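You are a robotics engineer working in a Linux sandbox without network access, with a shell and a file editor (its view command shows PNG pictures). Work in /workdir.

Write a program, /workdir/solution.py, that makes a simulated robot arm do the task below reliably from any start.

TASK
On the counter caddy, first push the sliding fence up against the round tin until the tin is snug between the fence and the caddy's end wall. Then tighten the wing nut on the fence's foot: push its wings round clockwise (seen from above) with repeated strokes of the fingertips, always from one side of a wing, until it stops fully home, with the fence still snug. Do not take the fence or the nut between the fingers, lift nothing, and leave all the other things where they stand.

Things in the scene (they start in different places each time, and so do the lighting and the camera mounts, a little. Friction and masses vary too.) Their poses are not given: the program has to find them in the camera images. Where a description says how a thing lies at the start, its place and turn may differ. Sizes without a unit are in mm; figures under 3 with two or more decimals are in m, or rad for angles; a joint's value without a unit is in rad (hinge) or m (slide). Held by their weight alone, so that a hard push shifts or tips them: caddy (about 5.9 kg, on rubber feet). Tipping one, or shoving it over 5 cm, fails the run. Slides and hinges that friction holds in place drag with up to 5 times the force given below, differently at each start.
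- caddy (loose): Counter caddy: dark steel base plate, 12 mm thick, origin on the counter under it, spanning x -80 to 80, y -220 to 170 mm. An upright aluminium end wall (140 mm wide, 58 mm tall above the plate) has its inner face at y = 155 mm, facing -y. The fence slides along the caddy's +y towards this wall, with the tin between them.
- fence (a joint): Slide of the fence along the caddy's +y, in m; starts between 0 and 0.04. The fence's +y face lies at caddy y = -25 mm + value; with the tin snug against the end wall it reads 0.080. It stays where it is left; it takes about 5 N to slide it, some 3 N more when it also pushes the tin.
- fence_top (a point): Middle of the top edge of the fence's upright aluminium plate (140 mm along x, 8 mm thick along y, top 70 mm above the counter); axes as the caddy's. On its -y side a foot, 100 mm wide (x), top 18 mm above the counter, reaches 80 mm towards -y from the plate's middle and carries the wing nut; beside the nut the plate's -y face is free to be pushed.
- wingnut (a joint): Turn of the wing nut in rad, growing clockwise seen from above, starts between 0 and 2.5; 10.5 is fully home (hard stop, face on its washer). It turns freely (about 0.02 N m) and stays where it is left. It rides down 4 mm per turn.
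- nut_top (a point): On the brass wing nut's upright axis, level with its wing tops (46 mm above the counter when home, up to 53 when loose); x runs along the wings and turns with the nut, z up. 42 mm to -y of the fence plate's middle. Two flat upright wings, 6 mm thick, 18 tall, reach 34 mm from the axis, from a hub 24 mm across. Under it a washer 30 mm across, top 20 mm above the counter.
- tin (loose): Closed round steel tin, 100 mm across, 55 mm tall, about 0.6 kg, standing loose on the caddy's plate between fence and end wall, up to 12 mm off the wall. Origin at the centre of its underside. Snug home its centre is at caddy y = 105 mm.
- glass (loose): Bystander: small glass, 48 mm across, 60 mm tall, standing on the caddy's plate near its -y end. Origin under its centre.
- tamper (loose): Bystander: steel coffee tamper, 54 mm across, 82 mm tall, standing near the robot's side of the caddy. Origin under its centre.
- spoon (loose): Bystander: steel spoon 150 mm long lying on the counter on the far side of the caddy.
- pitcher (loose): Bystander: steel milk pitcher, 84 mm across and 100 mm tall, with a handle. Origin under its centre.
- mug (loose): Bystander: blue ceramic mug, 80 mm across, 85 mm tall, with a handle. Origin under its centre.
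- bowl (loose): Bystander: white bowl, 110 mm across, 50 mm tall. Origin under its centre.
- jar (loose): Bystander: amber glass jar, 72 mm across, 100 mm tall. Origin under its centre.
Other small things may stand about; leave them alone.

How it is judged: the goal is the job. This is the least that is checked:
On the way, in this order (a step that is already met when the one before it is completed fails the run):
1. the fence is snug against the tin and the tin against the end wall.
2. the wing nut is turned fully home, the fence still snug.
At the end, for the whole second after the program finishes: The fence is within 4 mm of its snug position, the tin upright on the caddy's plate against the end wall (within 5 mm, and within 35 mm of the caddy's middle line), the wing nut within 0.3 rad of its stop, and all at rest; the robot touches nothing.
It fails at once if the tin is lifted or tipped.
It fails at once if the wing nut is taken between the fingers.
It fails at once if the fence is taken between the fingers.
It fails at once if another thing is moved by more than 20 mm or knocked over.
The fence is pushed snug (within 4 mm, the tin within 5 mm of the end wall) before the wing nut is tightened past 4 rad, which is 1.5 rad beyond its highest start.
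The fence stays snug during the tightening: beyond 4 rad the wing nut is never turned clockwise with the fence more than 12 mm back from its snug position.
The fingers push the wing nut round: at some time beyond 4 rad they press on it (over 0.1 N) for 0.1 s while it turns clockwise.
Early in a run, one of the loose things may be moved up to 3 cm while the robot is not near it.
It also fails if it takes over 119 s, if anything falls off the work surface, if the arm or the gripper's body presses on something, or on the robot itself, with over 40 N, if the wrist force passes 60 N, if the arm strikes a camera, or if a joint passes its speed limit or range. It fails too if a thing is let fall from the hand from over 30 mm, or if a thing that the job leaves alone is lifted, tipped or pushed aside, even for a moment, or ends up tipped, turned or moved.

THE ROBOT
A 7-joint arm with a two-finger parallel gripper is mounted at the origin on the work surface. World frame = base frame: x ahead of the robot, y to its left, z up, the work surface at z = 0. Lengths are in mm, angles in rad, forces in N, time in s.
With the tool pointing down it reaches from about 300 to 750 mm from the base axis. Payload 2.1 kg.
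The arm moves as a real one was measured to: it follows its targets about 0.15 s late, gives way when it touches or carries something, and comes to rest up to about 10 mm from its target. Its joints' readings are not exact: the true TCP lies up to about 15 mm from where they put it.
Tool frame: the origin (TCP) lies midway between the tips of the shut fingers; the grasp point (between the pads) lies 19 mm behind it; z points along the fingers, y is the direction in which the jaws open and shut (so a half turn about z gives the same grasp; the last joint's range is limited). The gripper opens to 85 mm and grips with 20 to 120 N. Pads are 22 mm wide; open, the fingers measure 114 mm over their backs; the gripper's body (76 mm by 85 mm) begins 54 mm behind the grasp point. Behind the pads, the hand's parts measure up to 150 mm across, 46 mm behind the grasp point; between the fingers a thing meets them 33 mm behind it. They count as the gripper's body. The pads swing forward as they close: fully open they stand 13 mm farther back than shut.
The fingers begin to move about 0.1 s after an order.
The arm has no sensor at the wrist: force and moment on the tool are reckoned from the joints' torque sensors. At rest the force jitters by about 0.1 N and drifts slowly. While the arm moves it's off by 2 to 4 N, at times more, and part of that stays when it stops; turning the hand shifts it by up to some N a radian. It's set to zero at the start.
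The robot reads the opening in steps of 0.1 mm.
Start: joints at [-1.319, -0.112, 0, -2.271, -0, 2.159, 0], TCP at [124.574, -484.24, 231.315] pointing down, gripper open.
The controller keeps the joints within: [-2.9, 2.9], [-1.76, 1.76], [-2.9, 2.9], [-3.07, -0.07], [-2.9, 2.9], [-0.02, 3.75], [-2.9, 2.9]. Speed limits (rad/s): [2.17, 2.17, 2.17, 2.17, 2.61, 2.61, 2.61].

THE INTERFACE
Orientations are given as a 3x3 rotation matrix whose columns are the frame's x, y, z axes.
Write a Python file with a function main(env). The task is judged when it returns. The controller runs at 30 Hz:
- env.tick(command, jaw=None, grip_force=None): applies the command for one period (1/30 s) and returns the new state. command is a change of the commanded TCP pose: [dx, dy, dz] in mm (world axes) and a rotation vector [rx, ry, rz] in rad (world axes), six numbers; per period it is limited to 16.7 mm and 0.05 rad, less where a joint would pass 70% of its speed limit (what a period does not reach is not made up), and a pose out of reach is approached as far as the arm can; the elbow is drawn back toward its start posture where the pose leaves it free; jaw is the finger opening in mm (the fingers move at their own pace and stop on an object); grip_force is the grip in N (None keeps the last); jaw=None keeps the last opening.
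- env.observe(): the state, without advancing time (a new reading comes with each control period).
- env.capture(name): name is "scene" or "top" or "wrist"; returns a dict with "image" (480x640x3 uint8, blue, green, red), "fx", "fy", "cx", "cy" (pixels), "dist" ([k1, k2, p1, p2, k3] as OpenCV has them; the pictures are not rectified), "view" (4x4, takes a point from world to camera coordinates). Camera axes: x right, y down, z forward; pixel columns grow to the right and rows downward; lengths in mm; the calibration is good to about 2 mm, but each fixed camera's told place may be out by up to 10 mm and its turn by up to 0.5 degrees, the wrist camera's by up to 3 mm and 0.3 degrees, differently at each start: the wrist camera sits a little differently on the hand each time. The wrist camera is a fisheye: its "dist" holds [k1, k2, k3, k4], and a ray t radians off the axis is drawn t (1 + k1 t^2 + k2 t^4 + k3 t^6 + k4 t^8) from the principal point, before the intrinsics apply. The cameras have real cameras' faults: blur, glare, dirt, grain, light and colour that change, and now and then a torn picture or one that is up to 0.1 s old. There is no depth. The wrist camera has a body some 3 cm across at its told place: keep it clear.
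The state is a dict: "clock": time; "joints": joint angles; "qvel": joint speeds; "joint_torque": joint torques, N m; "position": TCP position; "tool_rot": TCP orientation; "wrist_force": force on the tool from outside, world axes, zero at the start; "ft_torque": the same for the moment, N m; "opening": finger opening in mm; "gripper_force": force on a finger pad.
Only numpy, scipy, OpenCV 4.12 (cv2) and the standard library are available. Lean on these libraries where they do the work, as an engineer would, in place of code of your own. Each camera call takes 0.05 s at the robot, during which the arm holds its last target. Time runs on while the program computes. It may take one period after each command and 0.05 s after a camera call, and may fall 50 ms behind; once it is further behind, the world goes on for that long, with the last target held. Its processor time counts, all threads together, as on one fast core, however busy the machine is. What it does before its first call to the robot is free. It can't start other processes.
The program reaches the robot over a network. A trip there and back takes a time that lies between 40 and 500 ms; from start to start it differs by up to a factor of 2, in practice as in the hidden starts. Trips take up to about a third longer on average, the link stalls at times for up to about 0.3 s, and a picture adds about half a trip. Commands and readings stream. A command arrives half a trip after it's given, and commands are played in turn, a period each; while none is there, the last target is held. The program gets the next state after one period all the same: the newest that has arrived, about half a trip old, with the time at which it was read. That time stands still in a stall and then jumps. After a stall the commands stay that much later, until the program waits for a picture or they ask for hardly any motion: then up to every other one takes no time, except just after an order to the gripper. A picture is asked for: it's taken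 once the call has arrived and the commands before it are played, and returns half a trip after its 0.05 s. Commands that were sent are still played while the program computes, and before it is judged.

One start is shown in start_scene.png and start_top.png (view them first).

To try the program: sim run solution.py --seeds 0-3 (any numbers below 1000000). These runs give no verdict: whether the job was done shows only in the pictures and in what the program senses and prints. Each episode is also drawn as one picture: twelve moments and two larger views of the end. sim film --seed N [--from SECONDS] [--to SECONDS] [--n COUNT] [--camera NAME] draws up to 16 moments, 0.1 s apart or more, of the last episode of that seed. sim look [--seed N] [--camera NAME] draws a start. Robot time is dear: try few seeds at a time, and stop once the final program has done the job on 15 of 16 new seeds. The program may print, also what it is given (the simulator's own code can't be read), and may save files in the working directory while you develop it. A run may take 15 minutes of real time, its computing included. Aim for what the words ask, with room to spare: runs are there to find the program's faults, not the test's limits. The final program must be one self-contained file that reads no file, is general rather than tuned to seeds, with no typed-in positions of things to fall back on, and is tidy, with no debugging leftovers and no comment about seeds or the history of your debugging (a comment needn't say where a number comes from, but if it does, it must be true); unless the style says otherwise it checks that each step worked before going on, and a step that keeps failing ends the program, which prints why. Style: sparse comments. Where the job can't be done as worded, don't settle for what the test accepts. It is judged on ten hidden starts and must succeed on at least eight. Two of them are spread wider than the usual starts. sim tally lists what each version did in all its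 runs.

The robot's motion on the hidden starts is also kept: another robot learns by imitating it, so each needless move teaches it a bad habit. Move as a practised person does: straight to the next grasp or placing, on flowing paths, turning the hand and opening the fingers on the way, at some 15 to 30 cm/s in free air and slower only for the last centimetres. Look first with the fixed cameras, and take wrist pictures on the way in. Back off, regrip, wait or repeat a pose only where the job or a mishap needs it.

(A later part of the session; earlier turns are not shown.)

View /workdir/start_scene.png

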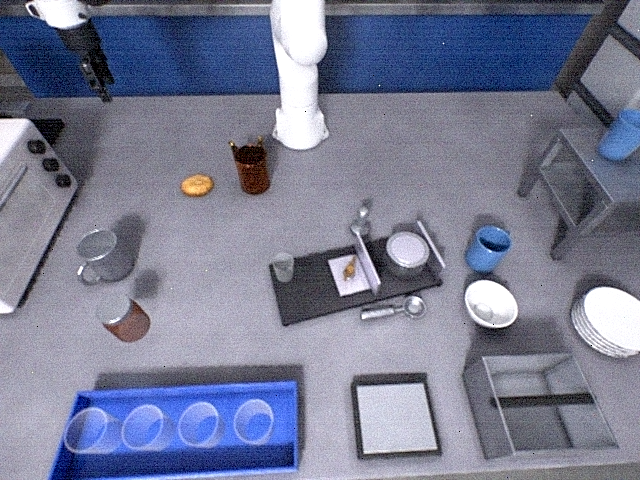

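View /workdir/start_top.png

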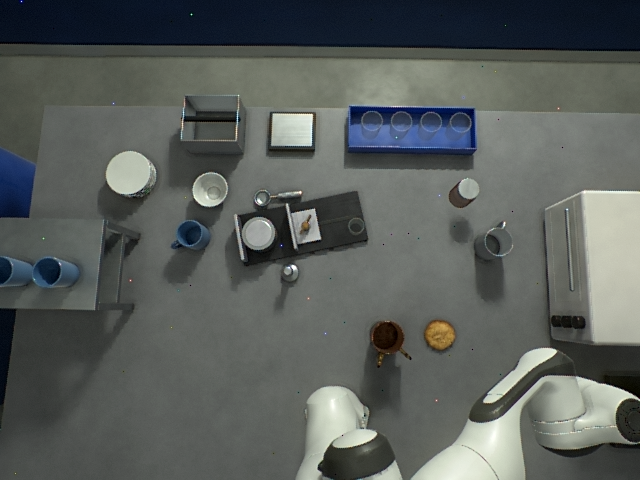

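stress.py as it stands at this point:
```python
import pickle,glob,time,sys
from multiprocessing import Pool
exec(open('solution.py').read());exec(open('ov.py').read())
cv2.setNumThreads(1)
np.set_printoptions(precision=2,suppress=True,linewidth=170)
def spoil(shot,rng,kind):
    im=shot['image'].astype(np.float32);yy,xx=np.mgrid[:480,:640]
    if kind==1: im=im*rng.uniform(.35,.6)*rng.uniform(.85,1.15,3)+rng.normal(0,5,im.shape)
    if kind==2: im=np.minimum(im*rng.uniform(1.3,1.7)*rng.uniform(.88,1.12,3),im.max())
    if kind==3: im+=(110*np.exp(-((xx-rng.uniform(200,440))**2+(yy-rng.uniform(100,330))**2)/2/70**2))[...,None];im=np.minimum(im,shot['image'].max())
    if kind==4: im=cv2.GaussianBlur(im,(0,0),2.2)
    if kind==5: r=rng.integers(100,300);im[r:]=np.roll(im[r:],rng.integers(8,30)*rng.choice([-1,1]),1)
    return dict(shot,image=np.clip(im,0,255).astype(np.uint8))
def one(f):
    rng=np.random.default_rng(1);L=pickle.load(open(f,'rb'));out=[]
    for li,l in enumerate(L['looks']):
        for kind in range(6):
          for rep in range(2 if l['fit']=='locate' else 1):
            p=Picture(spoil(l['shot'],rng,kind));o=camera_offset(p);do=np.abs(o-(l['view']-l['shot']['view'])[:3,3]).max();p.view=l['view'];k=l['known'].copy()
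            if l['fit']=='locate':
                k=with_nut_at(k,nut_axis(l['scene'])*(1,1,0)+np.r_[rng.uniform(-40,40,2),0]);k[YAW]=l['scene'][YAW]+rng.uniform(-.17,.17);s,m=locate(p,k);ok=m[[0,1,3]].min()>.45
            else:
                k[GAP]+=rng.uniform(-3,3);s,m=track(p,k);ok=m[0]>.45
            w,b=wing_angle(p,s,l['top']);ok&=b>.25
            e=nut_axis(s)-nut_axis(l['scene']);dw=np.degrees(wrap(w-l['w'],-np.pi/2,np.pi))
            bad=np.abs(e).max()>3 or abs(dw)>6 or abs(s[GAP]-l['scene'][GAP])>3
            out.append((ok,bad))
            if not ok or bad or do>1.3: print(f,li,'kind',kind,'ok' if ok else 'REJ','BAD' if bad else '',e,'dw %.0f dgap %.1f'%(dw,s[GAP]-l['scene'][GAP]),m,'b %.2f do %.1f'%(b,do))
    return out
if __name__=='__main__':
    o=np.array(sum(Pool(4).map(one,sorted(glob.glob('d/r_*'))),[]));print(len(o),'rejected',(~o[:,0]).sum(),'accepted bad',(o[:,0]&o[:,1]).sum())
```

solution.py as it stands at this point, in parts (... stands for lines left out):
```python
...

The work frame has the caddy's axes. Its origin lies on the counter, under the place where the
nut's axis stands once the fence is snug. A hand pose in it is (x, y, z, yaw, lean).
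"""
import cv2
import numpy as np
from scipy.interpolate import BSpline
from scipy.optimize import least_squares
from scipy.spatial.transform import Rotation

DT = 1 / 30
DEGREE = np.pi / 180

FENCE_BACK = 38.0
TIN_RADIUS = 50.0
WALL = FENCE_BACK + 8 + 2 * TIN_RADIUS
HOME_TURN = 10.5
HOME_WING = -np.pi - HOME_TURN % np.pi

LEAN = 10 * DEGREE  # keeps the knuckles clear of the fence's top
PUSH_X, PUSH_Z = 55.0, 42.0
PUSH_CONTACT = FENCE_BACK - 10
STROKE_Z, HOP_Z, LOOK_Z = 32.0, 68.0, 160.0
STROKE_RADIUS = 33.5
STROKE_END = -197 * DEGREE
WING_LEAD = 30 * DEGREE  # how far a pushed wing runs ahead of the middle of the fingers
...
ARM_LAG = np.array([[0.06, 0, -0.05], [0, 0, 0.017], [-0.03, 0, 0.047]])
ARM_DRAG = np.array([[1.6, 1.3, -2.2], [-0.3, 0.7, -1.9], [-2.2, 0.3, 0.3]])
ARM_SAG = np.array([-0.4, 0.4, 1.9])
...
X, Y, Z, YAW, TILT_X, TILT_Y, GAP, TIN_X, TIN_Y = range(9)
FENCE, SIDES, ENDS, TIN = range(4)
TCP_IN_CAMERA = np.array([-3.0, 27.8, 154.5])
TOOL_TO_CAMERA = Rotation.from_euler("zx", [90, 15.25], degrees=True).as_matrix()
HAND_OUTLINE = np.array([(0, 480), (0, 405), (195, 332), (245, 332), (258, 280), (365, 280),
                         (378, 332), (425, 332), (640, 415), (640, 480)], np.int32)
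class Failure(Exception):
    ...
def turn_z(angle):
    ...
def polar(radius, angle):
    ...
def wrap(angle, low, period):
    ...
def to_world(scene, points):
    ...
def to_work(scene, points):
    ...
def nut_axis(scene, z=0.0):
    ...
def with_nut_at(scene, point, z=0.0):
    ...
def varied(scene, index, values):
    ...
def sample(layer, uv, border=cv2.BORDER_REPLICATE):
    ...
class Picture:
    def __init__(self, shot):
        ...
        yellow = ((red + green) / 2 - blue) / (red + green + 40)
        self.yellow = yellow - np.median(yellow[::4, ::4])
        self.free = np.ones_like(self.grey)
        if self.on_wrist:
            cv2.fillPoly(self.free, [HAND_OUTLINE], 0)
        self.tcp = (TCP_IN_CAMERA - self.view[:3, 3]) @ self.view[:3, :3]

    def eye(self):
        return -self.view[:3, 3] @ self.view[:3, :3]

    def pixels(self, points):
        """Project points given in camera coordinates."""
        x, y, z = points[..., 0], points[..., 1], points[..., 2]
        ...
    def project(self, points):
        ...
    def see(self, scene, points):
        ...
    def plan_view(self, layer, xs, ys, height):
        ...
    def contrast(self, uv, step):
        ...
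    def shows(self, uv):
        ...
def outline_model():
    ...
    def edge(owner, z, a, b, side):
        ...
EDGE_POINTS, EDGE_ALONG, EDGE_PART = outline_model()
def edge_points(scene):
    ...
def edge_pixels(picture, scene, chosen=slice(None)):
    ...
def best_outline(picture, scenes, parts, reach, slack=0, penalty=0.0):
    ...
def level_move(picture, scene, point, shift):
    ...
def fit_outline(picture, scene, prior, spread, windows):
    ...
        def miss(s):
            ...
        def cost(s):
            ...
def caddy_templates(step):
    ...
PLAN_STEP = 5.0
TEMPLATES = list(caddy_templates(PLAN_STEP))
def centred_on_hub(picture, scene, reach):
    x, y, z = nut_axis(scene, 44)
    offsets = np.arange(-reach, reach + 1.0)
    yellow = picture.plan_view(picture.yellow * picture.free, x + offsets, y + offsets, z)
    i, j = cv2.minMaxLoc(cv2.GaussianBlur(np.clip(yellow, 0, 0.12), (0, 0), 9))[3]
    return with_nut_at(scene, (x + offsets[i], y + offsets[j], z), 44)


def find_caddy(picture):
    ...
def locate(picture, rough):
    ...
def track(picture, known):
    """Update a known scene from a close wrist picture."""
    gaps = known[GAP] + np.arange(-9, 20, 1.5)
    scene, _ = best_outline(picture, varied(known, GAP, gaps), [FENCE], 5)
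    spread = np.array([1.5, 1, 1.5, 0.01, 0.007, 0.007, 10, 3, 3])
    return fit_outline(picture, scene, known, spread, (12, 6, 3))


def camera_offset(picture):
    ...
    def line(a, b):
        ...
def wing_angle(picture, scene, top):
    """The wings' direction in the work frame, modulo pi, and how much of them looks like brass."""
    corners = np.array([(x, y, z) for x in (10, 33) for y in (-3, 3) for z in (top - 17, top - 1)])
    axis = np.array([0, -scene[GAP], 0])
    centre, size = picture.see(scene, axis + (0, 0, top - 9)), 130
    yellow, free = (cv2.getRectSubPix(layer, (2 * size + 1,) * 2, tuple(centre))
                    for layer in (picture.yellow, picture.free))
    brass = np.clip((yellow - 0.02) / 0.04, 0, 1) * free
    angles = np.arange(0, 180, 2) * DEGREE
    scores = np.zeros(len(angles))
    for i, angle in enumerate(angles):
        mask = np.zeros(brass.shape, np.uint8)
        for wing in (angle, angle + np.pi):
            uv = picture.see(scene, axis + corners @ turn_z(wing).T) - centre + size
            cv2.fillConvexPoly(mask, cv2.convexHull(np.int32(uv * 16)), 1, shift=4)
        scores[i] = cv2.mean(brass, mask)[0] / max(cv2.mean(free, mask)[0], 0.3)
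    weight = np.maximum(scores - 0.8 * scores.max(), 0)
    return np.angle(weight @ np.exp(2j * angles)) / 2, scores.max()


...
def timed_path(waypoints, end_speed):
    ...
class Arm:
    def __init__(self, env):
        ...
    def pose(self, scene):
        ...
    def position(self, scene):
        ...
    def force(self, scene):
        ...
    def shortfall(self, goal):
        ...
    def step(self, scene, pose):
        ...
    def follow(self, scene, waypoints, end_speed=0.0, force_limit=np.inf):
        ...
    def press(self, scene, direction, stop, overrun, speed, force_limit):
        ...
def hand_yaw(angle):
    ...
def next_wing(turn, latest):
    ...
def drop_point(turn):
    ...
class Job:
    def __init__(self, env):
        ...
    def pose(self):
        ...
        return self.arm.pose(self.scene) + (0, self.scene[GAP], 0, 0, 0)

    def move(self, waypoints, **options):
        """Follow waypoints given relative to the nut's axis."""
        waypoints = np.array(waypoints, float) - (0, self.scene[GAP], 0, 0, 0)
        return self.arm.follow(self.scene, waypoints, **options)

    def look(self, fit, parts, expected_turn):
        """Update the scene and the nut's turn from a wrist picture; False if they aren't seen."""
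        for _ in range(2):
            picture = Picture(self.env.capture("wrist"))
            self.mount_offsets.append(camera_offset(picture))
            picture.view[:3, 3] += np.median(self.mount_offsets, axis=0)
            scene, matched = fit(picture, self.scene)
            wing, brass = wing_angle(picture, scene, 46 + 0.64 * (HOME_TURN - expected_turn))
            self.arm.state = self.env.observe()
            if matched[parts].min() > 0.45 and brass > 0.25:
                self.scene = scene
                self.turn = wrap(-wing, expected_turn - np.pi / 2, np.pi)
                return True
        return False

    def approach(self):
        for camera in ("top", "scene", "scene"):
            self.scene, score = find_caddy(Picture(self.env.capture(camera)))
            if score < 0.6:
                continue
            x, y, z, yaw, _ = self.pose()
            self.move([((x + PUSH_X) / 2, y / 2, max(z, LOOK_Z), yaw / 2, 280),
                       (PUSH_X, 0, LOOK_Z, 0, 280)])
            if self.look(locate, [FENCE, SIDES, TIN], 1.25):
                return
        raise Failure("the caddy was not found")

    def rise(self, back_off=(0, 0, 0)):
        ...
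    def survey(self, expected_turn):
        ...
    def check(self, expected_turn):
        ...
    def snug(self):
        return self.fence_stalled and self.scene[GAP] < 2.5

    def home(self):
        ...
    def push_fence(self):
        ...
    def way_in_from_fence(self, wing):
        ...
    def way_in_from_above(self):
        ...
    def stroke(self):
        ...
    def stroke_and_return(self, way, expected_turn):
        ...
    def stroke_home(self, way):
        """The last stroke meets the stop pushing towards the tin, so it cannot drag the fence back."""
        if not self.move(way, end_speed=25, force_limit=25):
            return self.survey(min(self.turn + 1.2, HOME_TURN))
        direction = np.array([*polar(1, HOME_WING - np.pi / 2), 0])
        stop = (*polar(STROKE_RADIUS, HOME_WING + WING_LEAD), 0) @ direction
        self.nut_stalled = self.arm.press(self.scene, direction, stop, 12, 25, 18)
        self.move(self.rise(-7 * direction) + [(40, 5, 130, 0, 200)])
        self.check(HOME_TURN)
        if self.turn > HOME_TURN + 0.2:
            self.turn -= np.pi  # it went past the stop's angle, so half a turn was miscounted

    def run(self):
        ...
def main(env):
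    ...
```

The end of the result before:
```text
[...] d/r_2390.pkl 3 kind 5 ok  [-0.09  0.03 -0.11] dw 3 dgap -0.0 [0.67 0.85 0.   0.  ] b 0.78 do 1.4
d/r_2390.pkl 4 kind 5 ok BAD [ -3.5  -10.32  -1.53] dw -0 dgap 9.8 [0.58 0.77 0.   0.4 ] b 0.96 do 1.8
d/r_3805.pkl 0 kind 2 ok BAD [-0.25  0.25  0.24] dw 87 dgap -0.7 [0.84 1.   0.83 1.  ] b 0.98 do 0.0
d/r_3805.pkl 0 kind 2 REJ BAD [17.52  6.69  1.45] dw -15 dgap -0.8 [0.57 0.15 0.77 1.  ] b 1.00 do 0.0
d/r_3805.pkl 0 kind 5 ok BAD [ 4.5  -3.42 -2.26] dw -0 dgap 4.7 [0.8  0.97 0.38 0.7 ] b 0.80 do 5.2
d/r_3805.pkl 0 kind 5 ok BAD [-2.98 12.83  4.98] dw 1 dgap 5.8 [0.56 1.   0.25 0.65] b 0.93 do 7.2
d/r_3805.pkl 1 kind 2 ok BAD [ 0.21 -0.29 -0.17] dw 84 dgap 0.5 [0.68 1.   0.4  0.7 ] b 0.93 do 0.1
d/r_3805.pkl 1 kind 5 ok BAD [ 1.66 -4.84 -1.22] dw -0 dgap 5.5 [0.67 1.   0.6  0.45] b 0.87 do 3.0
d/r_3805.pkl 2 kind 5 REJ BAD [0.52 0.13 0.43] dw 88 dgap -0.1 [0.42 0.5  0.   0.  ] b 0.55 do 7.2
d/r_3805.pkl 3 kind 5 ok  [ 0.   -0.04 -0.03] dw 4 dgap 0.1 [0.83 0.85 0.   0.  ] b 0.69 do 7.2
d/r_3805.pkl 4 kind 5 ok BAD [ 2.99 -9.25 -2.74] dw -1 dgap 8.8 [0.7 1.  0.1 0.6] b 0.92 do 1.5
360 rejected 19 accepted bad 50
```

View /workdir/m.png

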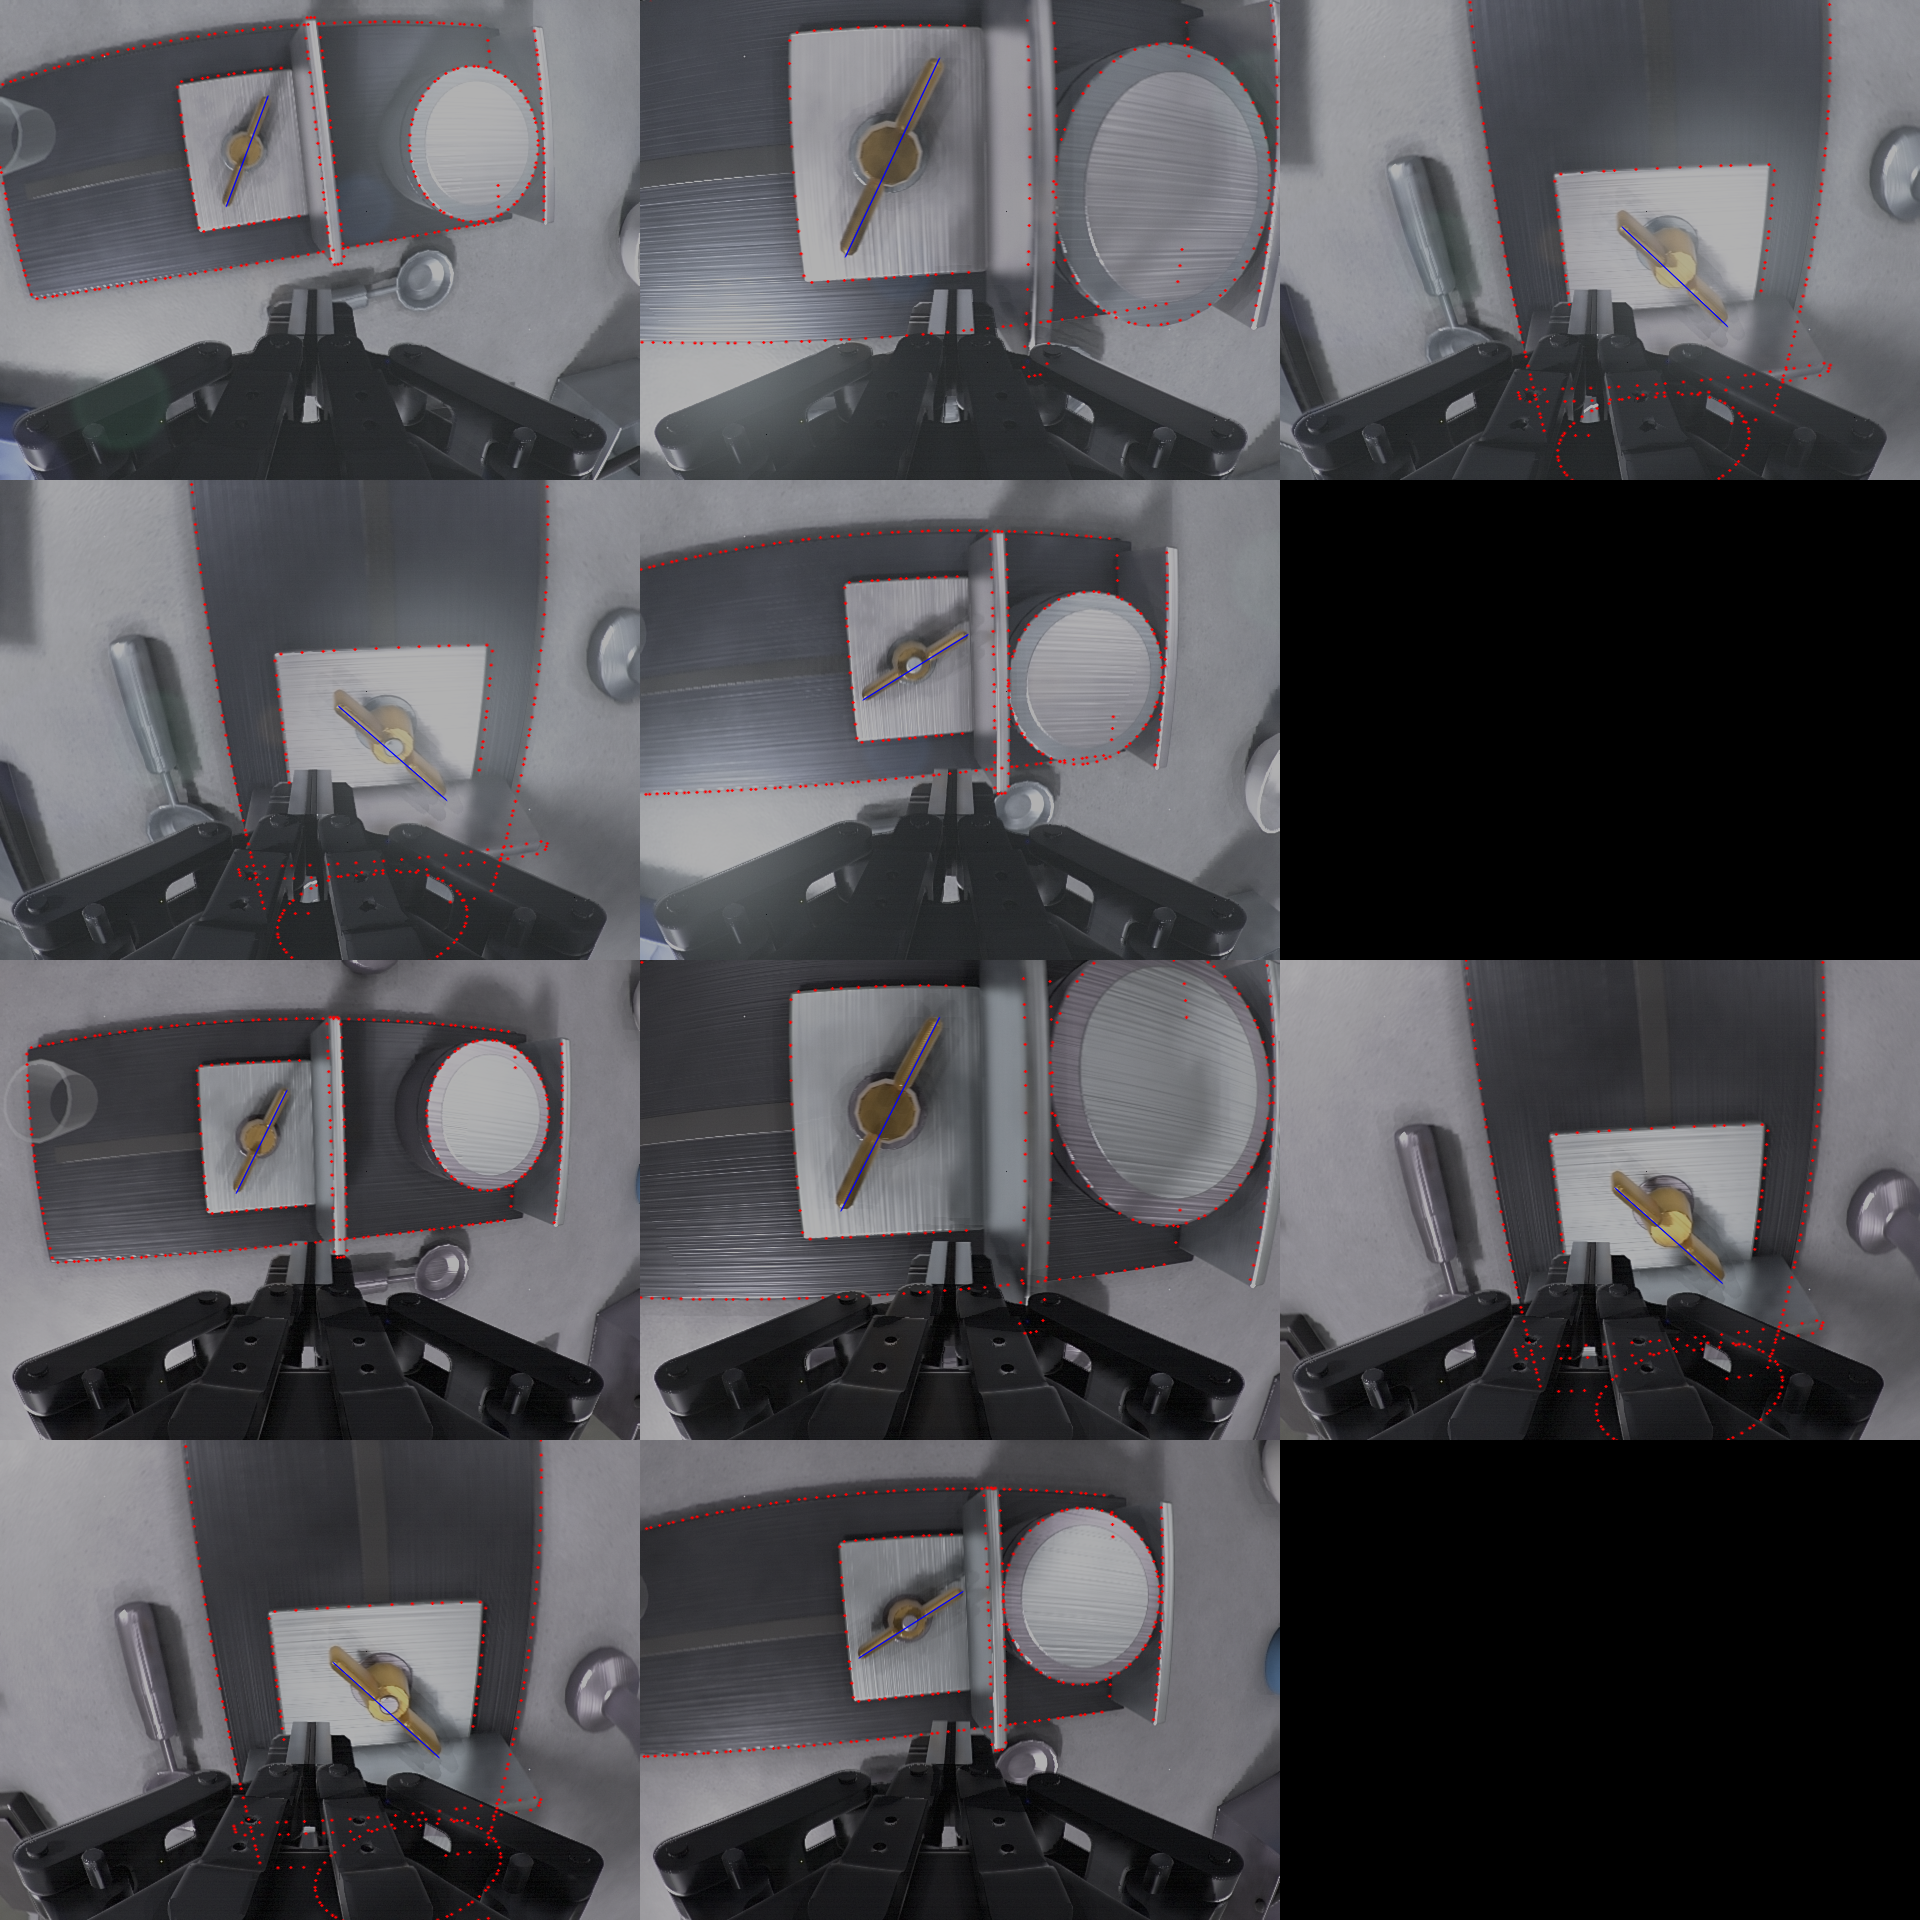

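```bash
cd /workdir; cat > tear.py <<'E'
from stress import *
def corr(im):
    g=cv2.GaussianBlur(im.mean(2).astype(np.float32),(9,1),2);gx=g[:,4:]-g[:,:-4]
    a,b=gx[:-1],gx[1:]
    d=((a-b)**2).sum(1)/((a*a+b*b).sum(1)+1e-6)
    from scipy.ndimage import median_filter
    return d-median_filter(d,7)
shots=[]
for f in glob.glob('d/r_*'):
    L=pickle.load(open(f,'rb'));shots+=[(f,'w',l['shot']) for l in L['looks']]+[(f,n,c) for n,c in L['shots']]
for f in glob.glob('d/e1_*'): shots+=[(f,'w',c) for c,_,_ in pickle.load(open(f,'rb'))['pics']]
for f in glob.glob('d/cap*'): d=pickle.load(open(f,'rb'));shots+=[(f,n,d[n]) for n in('top','scene','wrist')]
R=sorted([(corr(s['image']).max(),corr(s['image']).argmax(),i) for i,(f,n,s) in enumerate(shots)],reverse=True)
print(len(R));[print(round(v,2),r,shots[i][:2]) for v,r,i in R[:10]]
rng=np.random.default_rng(0);print(np.sort([corr(spoil(s,rng,5)['image']).max() for f,n,s in shots if n=='w']))
ims=[shots[i][2]['image'].copy() for v,r,i in R[:6]]
for im,(v,r,i) in zip(ims,R): cv2.line(im,(0,r),(20,r),(0,0,255))
cv2.imwrite('m.png',np.vstack([np.hstack(ims[:3]),np.hstack(ims[3:])]))
E
python3 tear.py
```

View /workdir/m.png

```text
105
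0.84 305 ('d/cap3_193.pkl', 'wrist')
0.83 296 ('d/cap4_2390.pkl', 'wrist')
0.81 301 ('d/cap9_3087.pkl', 'wrist')
0.8 304 ('d/cap1_3805.pkl', 'wrist')
0.78 306 ('d/cap0_1246.pkl', 'wrist')
0.77 93 ('d/cap8_1671.pkl', 'top')
0.77 93 ('d/r_1671.pkl', 'top')
0.73 206 ('d/cap7_1386.pkl', 'wrist')
0.67 88 ('d/cap2_1938.pkl', 'top')
0.67 88 ('d/r_1938.pkl', 'top')
[0.3  0.57 0.68 0.75 0.78 0.8  0.8  0.86 0.87 0.87 0.88 0.88 0.89 0.89 0.91 0.91 0.91 0.91 0.91 0.91 0.93 0.93 0.94 0.94 0.94 0.95 0.95 0.96 0.96 0.97 0.98 0.98 0.98
 0.98 0.98 0.99 0.99 1.   1.   1.01 1.02 1.03 1.04 1.05 1.06 1.06 1.07 1.08 1.08 1.09 1.09 1.09 1.1  1.1  1.1  1.1  1.11 1.11 1.13 1.13 1.15 1.15 1.17 1.19 1.35]
```

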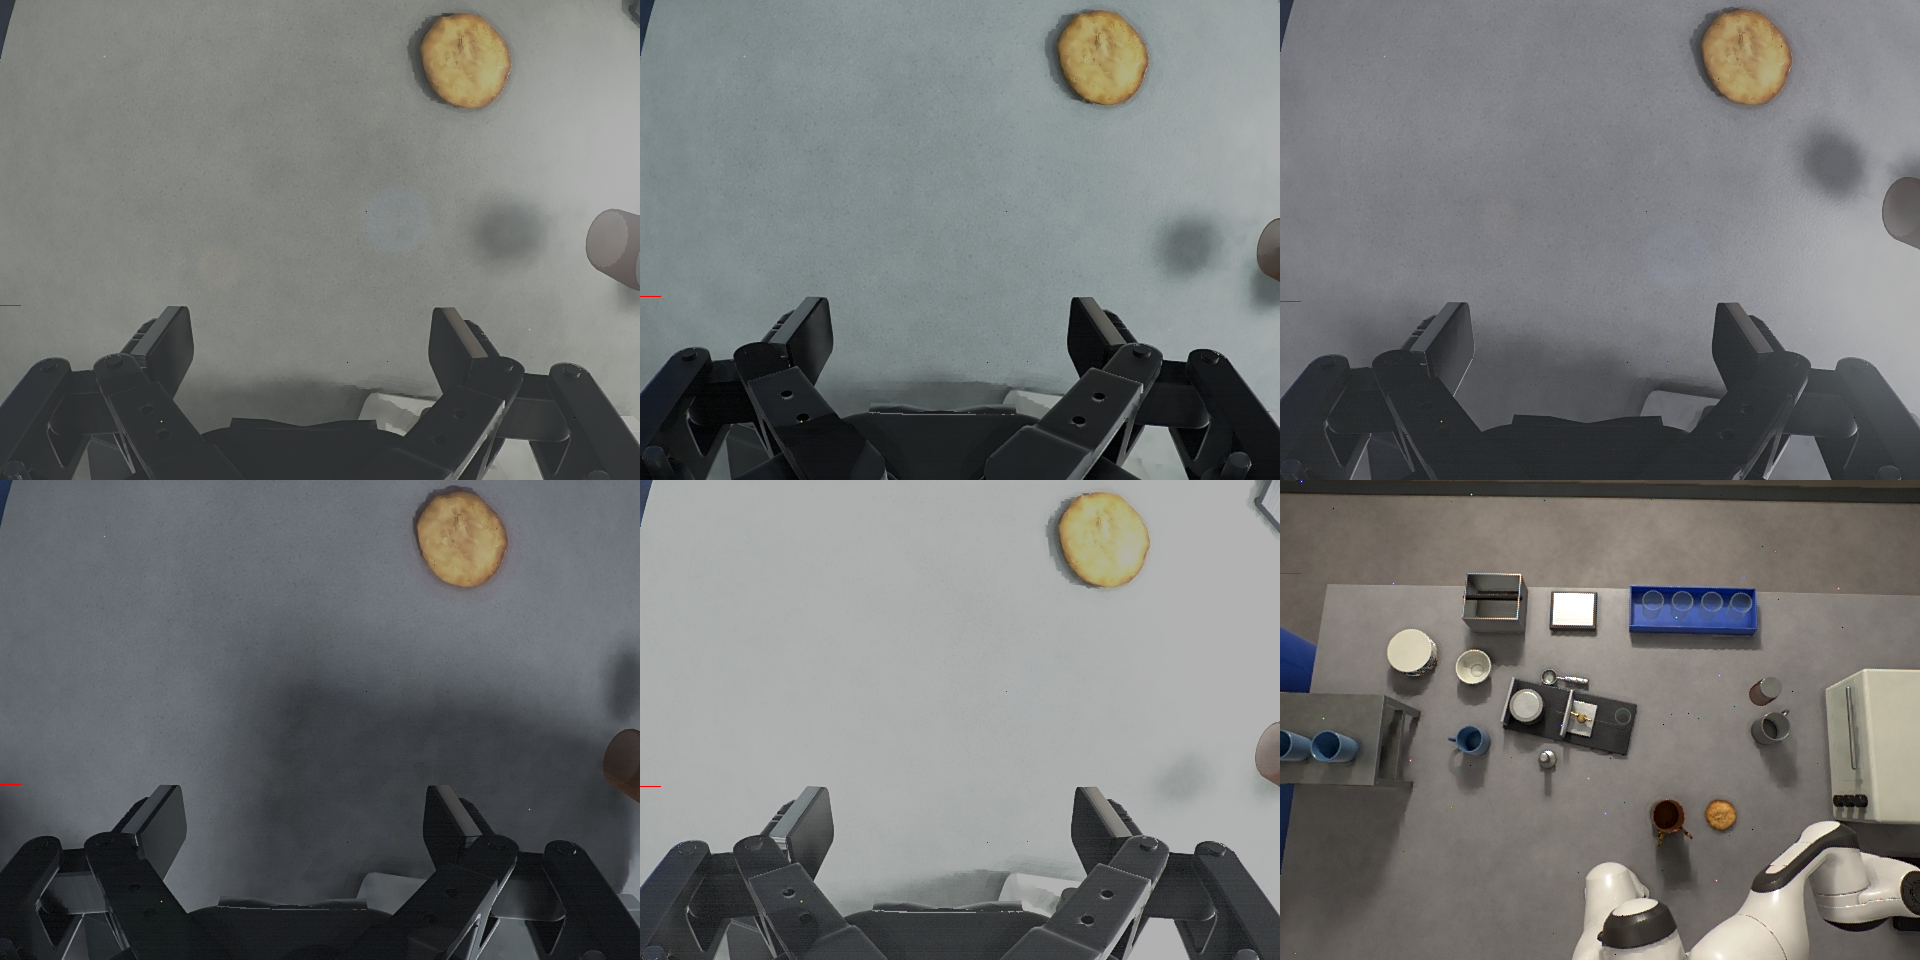

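```bash
cd /workdir; python3 - <<'E'
s=open('solution.py').read()
def rep(a,b):
    global s
    assert s.count(a)==1,a
    s=s.replace(a,b)
rep('''    def eye(self):''','''    def torn(self):
        """Whether the upright edges above the hand all break off at one row."""
        rows = cv2.GaussianBlur(self.shot["image"][:280].mean(2), (9, 1), 2)
        slope = rows[:, 4:] - rows[:, :-4]
        energy = (slope ** 2).sum(1)
        change = (np.diff(slope, axis=0) ** 2).sum(1) / (energy[1:] + energy[:-1] + 1e-6)
        return (change - median_filter(change, 7)).max() > 0.65

    def eye(self):''')
rep("from scipy.optimize","from scipy.ndimage import median_filter\nfrom scipy.optimize")
rep('''    i, j = cv2.minMaxLoc(cv2.GaussianBlur(np.clip(yellow, 0, 0.12), (0, 0), 9))[3]
''','''    yellow = np.clip(yellow, 0, 0.2)
    i, j = cv2.minMaxLoc(cv2.GaussianBlur(yellow, (0, 0), 9) - cv2.blur(yellow, (61, 61)))[3]
''')
rep('''    brass = np.clip((yellow - 0.02) / 0.04, 0, 1) * free
''','''    ring = picture.see(scene, axis + [(*polar(27, a), 20) for a in np.arange(0, 2 * np.pi, 0.1)])
    foot = np.median(sample(picture.yellow, ring))
    brass = np.clip((yellow - foot - 0.015) / 0.04, 0, 1) * free
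''')
rep('''    weight = np.maximum(scores - 0.8''','''    scores -= np.median(scores)
    weight = np.maximum(scores - 0.8''')
rep("how much of them looks like brass","how clearly they stand out as brass")
rep("spread = np.array([1.5, 1, 1.5, 0.01, 0.007, 0.007, 10, 3, 3])","spread = np.array([1.5, 1, 0.5, 0.01, 0.007, 0.007, 10, 3, 3])")
a=s.index("    def look(self");b=s.index("    def approach")
s=s[:a]+'''    def look(self, fit, parts, expected_turn):
        """Update the scene and the nut's turn from a wrist picture; False if they aren't seen."""
        for first in (True, False, False):
            picture = Picture(self.env.capture("wrist"))
            if first and picture.torn():
                continue
            self.mount_offsets.append(camera_offset(picture))
            picture.view[:3, 3] += np.median(self.mount_offsets, axis=0)
            scene, matched = fit(picture, self.scene)
            wing, brass = wing_angle(picture, scene, 46 + 0.64 * (HOME_TURN - expected_turn))
            turn = wrap(-wing, expected_turn - np.pi / 2, np.pi)
            self.arm.state = self.env.observe()
            surprise = not -7 < scene[GAP] < SNUG_GAP or abs(turn - expected_turn) > 0.3
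            if first and fit is track and surprise:
                continue
            if matched[parts].min() > 0.45 and brass > 0.2:
                self.scene, self.turn = scene, turn
                return True
        return False

'''+s[b:]
rep("self.scene[GAP] < 2.5","self.scene[GAP] < SNUG_GAP")
rep("HOME_TURN = 10.5\n","SNUG_GAP = 2.5\nHOME_TURN = 10.5\n")
rep('''        stop = (*polar(STROKE_RADIUS, HOME_WING + WING_LEAD), 0) @ direction
''','''        x, y = polar(STROKE_RADIUS, HOME_WING + WING_LEAD)
        stop = (x, y - self.scene[GAP], 0) @ direction
''')
open('solution.py','w').write(s)
t=open('stress.py').read().replace("ok&=b>.25","ok&=b>.2 and not p.torn()").replace("if not ok or bad or do>1.3: print","if (ok or kind!=5) and (not ok or bad or do>1.3): print")
open('stress.py','w').write(t)
E
OMP_NUM_THREADS=1 python3 stress.py; cat > t8.py <<'E'
from stress import *
rng=np.random.default_rng(0)
for f in sorted(glob.glob('d/cap*')):
    d=pickle.load(open(f,'rb'));o=[]
    for n in('top','scene'):
        s0,sc=find_caddy(Picture(d[n]));o+=[nut_axis(s0)[:2],round(s0[YAW],2),round(sc,2)]
        r=[find_caddy(Picture(spoil(d[n],rng,k))) for k in range(1,6)]
        o+=[[(int(np.linalg.norm(nut_axis(s)-nut_axis(s0))),float(round(q,1))) for s,q in r]]
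    print(f,*o)
E
python3 t8.py
```

```text
d/r_1386.pkl 0 kind 2 REJ BAD [ 71.83 -20.89   0.8 ] dw 13 dgap 17.6 [0.   0.14 0.13 1.  ] b 0.00 do 0.0
d/r_1386.pkl 0 kind 2 REJ BAD [-107.76   -5.96  -27.68] dw 13 dgap -31.8 [0.38 0.05 0.5  0.57] b 0.00 do 0.0
d/r_1386.pkl 3 kind 5 ok  [ 0.07 -0.07  0.13] dw 2 dgap 0.1 [1.   0.85 0.   0.  ] b 0.38 do 4.2
d/r_1386.pkl 4 kind 3 REJ  [-0.29  0.06 -0.01] dw -2 dgap -0.0 [0.83 0.77 0.9  1.  ] b 0.15 do 0.0
d/r_193.pkl 1 kind 3 ok  [ 0.15 -0.09 -0.32] dw 0 dgap -0.0 [0.75 0.7  0.5  0.75] b 0.85 do 4.0
d/r_193.pkl 4 kind 3 REJ  [ 0.09  0.03 -0.34] dw -2 dgap -0.0 [0.79 0.74 0.9  0.95] b 0.07 do 0.0
d/r_1246.pkl 0 kind 2 REJ BAD [ 9.68 21.71 -1.15] dw -25 dgap -24.9 [0.21 0.71 0.33 0.45] b 0.00 do 0.0
d/r_1246.pkl 0 kind 2 REJ BAD [ 9.9  27.   -0.78] dw -25 dgap -29.6 [0.25 0.8  0.56 0.75] b 0.01 do 0.0
d/r_1246.pkl 0 kind 3 REJ BAD [ -3.14 -10.45   0.32] dw 4 dgap 10.4 [0.48 0.74 0.94 1.  ] b 0.14 do 0.0
d/r_1246.pkl 4 kind 2 REJ  [ 0.06 -0.22  0.01] dw -1 dgap -0.6 [0.7  0.9  0.4  0.35] b 0.21 do 0.0
d/r_1246.pkl 4 kind 3 REJ  [-0.09 -0.07  0.08] dw -2 dgap -0.1 [0.78 0.84 0.9  0.75] b 0.03 do 0.5
d/r_3087.pkl 0 kind 2 REJ  [ 1.17  0.1  -2.21] dw 0 dgap -1.0 [0.82 0.67 0.33 0.45] b 0.79 do 0.0
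d/r_3087.pkl 0 kind 2 REJ BAD [-79.4   3.6  15.3] dw 80 dgap -40.2 [0.15 0.37 0.6  0.4 ] b 0.00 do 0.0
d/r_3087.pkl 3 kind 3 REJ  [ 0.19 -0.57 -0.24] dw -1 dgap 0.6 [0.42 0.9  0.   0.  ] b 0.49 do 0.0
d/r_3087.pkl 3 kind 5 ok  [ 0.07  0.09 -0.25] dw 2 dgap -0.1 [0.58 0.8  0.   0.  ] b 0.40 do 4.0
d/r_3087.pkl 4 kind 0 ok BAD [-1.65  0.96  3.23] dw -0 dgap -1.8 [0.56 0.33 0.9  0.85] b 0.77 do 0.2
d/r_3087.pkl 4 kind 1 ok BAD [-1.44  0.71  3.02] dw -0 dgap -1.6 [0.6  0.42 0.9  0.9 ] b 0.71 do 0.2
d/r_3087.pkl 4 kind 2 ok BAD [-1.25 -0.05  3.09] dw -0 dgap -0.9 [0.64 0.42 0.9  0.9 ] b 0.76 do 0.2
d/r_3087.pkl 4 kind 3 REJ BAD [-1.27 -0.24  3.06] dw 2 dgap -0.6 [0.64 0.39 0.9  0.85] b 0.17 do 0.2
d/r_3087.pkl 4 kind 4 ok BAD [-1.05  0.23  3.05] dw 0 dgap -1.4 [0.84 0.58 0.9  0.75] b 0.80 do 0.0
d/r_1938.pkl 0 kind 2 REJ BAD [-87.53   3.37  17.34] dw -61 dgap 11.6 [0.15 0.45 0.   0.43] b 0.35 do 0.5
d/r_1938.pkl 4 kind 3 REJ  [-0.13 -0.08  0.33] dw -1 dgap -0.0 [0.79 0.71 0.9  1.  ] b 0.20 do 0.2
d/r_309.pkl 3 kind 5 ok  [ 0.04 -0.15  0.31] dw 4 dgap 0.2 [0.91 0.75 0.   0.  ] b 0.47 do 2.8
d/r_1671.pkl 0 kind 2 REJ BAD [ 58.41 -44.92  17.73] dw -81 dgap 8.9 [0.   0.15 0.13 0.3 ] b 0.00 do 0.5
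d/r_1671.pkl 0 kind 2 REJ BAD [-106.88  -15.24  -20.84] dw -81 dgap 11.8 [0.21 0.05 0.08 0.33] b 0.00 do 0.2
d/r_1671.pkl 0 kind 3 REJ BAD [ 24.71 -27.52   3.66] dw 56 dgap 20.2 [0.1  0.23 0.33 0.8 ] b 0.10 do 0.0
d/r_1671.pkl 4 kind 3 REJ  [-0.02  0.22 -0.31] dw -2 dgap -0.0 [0.83 0.94 0.9  1.  ] b 0.06 do 0.5
d/r_2390.pkl 3 kind 5 ok  [-0.08  0.03 -0.05] dw 3 dgap -0.0 [0.67 0.85 0.   0.  ] b 0.47 do 1.4
d/r_3805.pkl 0 kind 2 REJ BAD [-23.88 -39.   -26.22] dw -20 dgap 26.6 [0.07 0.24 0.   0.55] b 0.06 do 0.0
d/r_3805.pkl 3 kind 5 ok  [-0.03 -0.04  0.05] dw 3 dgap 0.0 [0.83 0.85 0.   0.  ] b 0.37 do 7.2
360 rejected 70 accepted bad 4
d/cap0_1246.pkl [531. -46.] -0.42 0.96 [(1, 0.9), (0, 1.0), (2, 0.9), (1, 0.9), (32, 1.0)] [522. -46.] -0.28 1.04 [(1, 0.9), (1, 1.0), (2, 1.0), (1, 1.0), (61, 1.0)]
d/cap1_3805.pkl [610. 147.] 0.28 0.85 [(1, 0.8), (0, 0.8), (0, 0.5), (0, 0.8), (25, 0.8)] [632. 128.] 0.35 0.89 [(0, 0.8), (2, 0.9), (0, 0.8), (1, 0.9), (33, 0.9)]
d/cap2_1938.pkl [615. -37.] 0.07 1.09 [(0, 0.9), (1, 1.1), (1, 1.0), (1, 1.0), (64, 1.0)] [626. -29.] 0.14 1.02 [(1, 0.9), (1, 1.0), (0, 1.0), (1, 1.0), (21, 1.0)]
d/cap3_193.pkl [546. -10.] -0.35 1.04 [(0, 1.0), (1, 1.1), (0, 0.5), (1, 1.0), (0, 1.0)] [543.   0.] -0.21 1.1 [(1, 1.0), (3, 1.1), (1, 0.9), (1, 1.1), (46, 1.1)]
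d/cap4_2390.pkl [504.  18.] -0.35 1.0 [(1, 0.8), (0, 1.0), (1, 1.0), (0, 1.0), (54, 0.9)] [512.  15.] -0.28 1.04 [(1, 1.0), (0, 1.1), (0, 1.0), (0, 1.0), (21, 1.0)]
d/cap5_1916.pkl [509. -20.] -0.14 0.97 [(0, 0.9), (1, 1.0), (0, 0.9), (0, 0.9), (39, 1.0)] [523. -26.] -0.14 0.94 [(0, 0.9), (1, 1.0), (0, 0.9), (1, 0.9), (42, 0.9)]
d/cap6_309.pkl [514.  39.] -0.07 1.14 [(1, 1.0), (0, 1.2), (1, 0.8), (1, 1.1), (81, 1.1)] [528.  42.] -0.07 1.03 [(1, 0.9), (1, 1.0), (0, 0.9), (0, 1.0), (51, 1.0)]
d/cap7_1386.pkl [616. 161.] 0.14 0.96 [(1, 0.9), (1, 1.0), (1, 0.7), (0, 0.9), (45, 1.0)] [634. 162.] 0.21 0.85 [(1, 0.8), (3, 0.7), (0, 0.8), (0, 0.8), (22, 0.8)]
d/cap8_1671.pkl [502. 116.] -0.21 1.03 [(1, 0.9), (1, 1.1), (1, 0.9), (1, 1.0), (0, 1.0)] [506. 128.] -0.14 0.99 [(2, 0.9), (12, 1.1), (3, 0.7), (1, 1.0), (25, 1.0)]
d/cap9_3087.pkl [576. -29.] 0.14 0.85 [(0, 0.7), (5, 0.7), (2, 0.6), (1, 0.7), (0, 0.8)] [571. -29.] 0.21 1.09 [(1, 1.0), (1, 1.0), (0, 0.7), (1, 1.0), (55, 1.1)]
```

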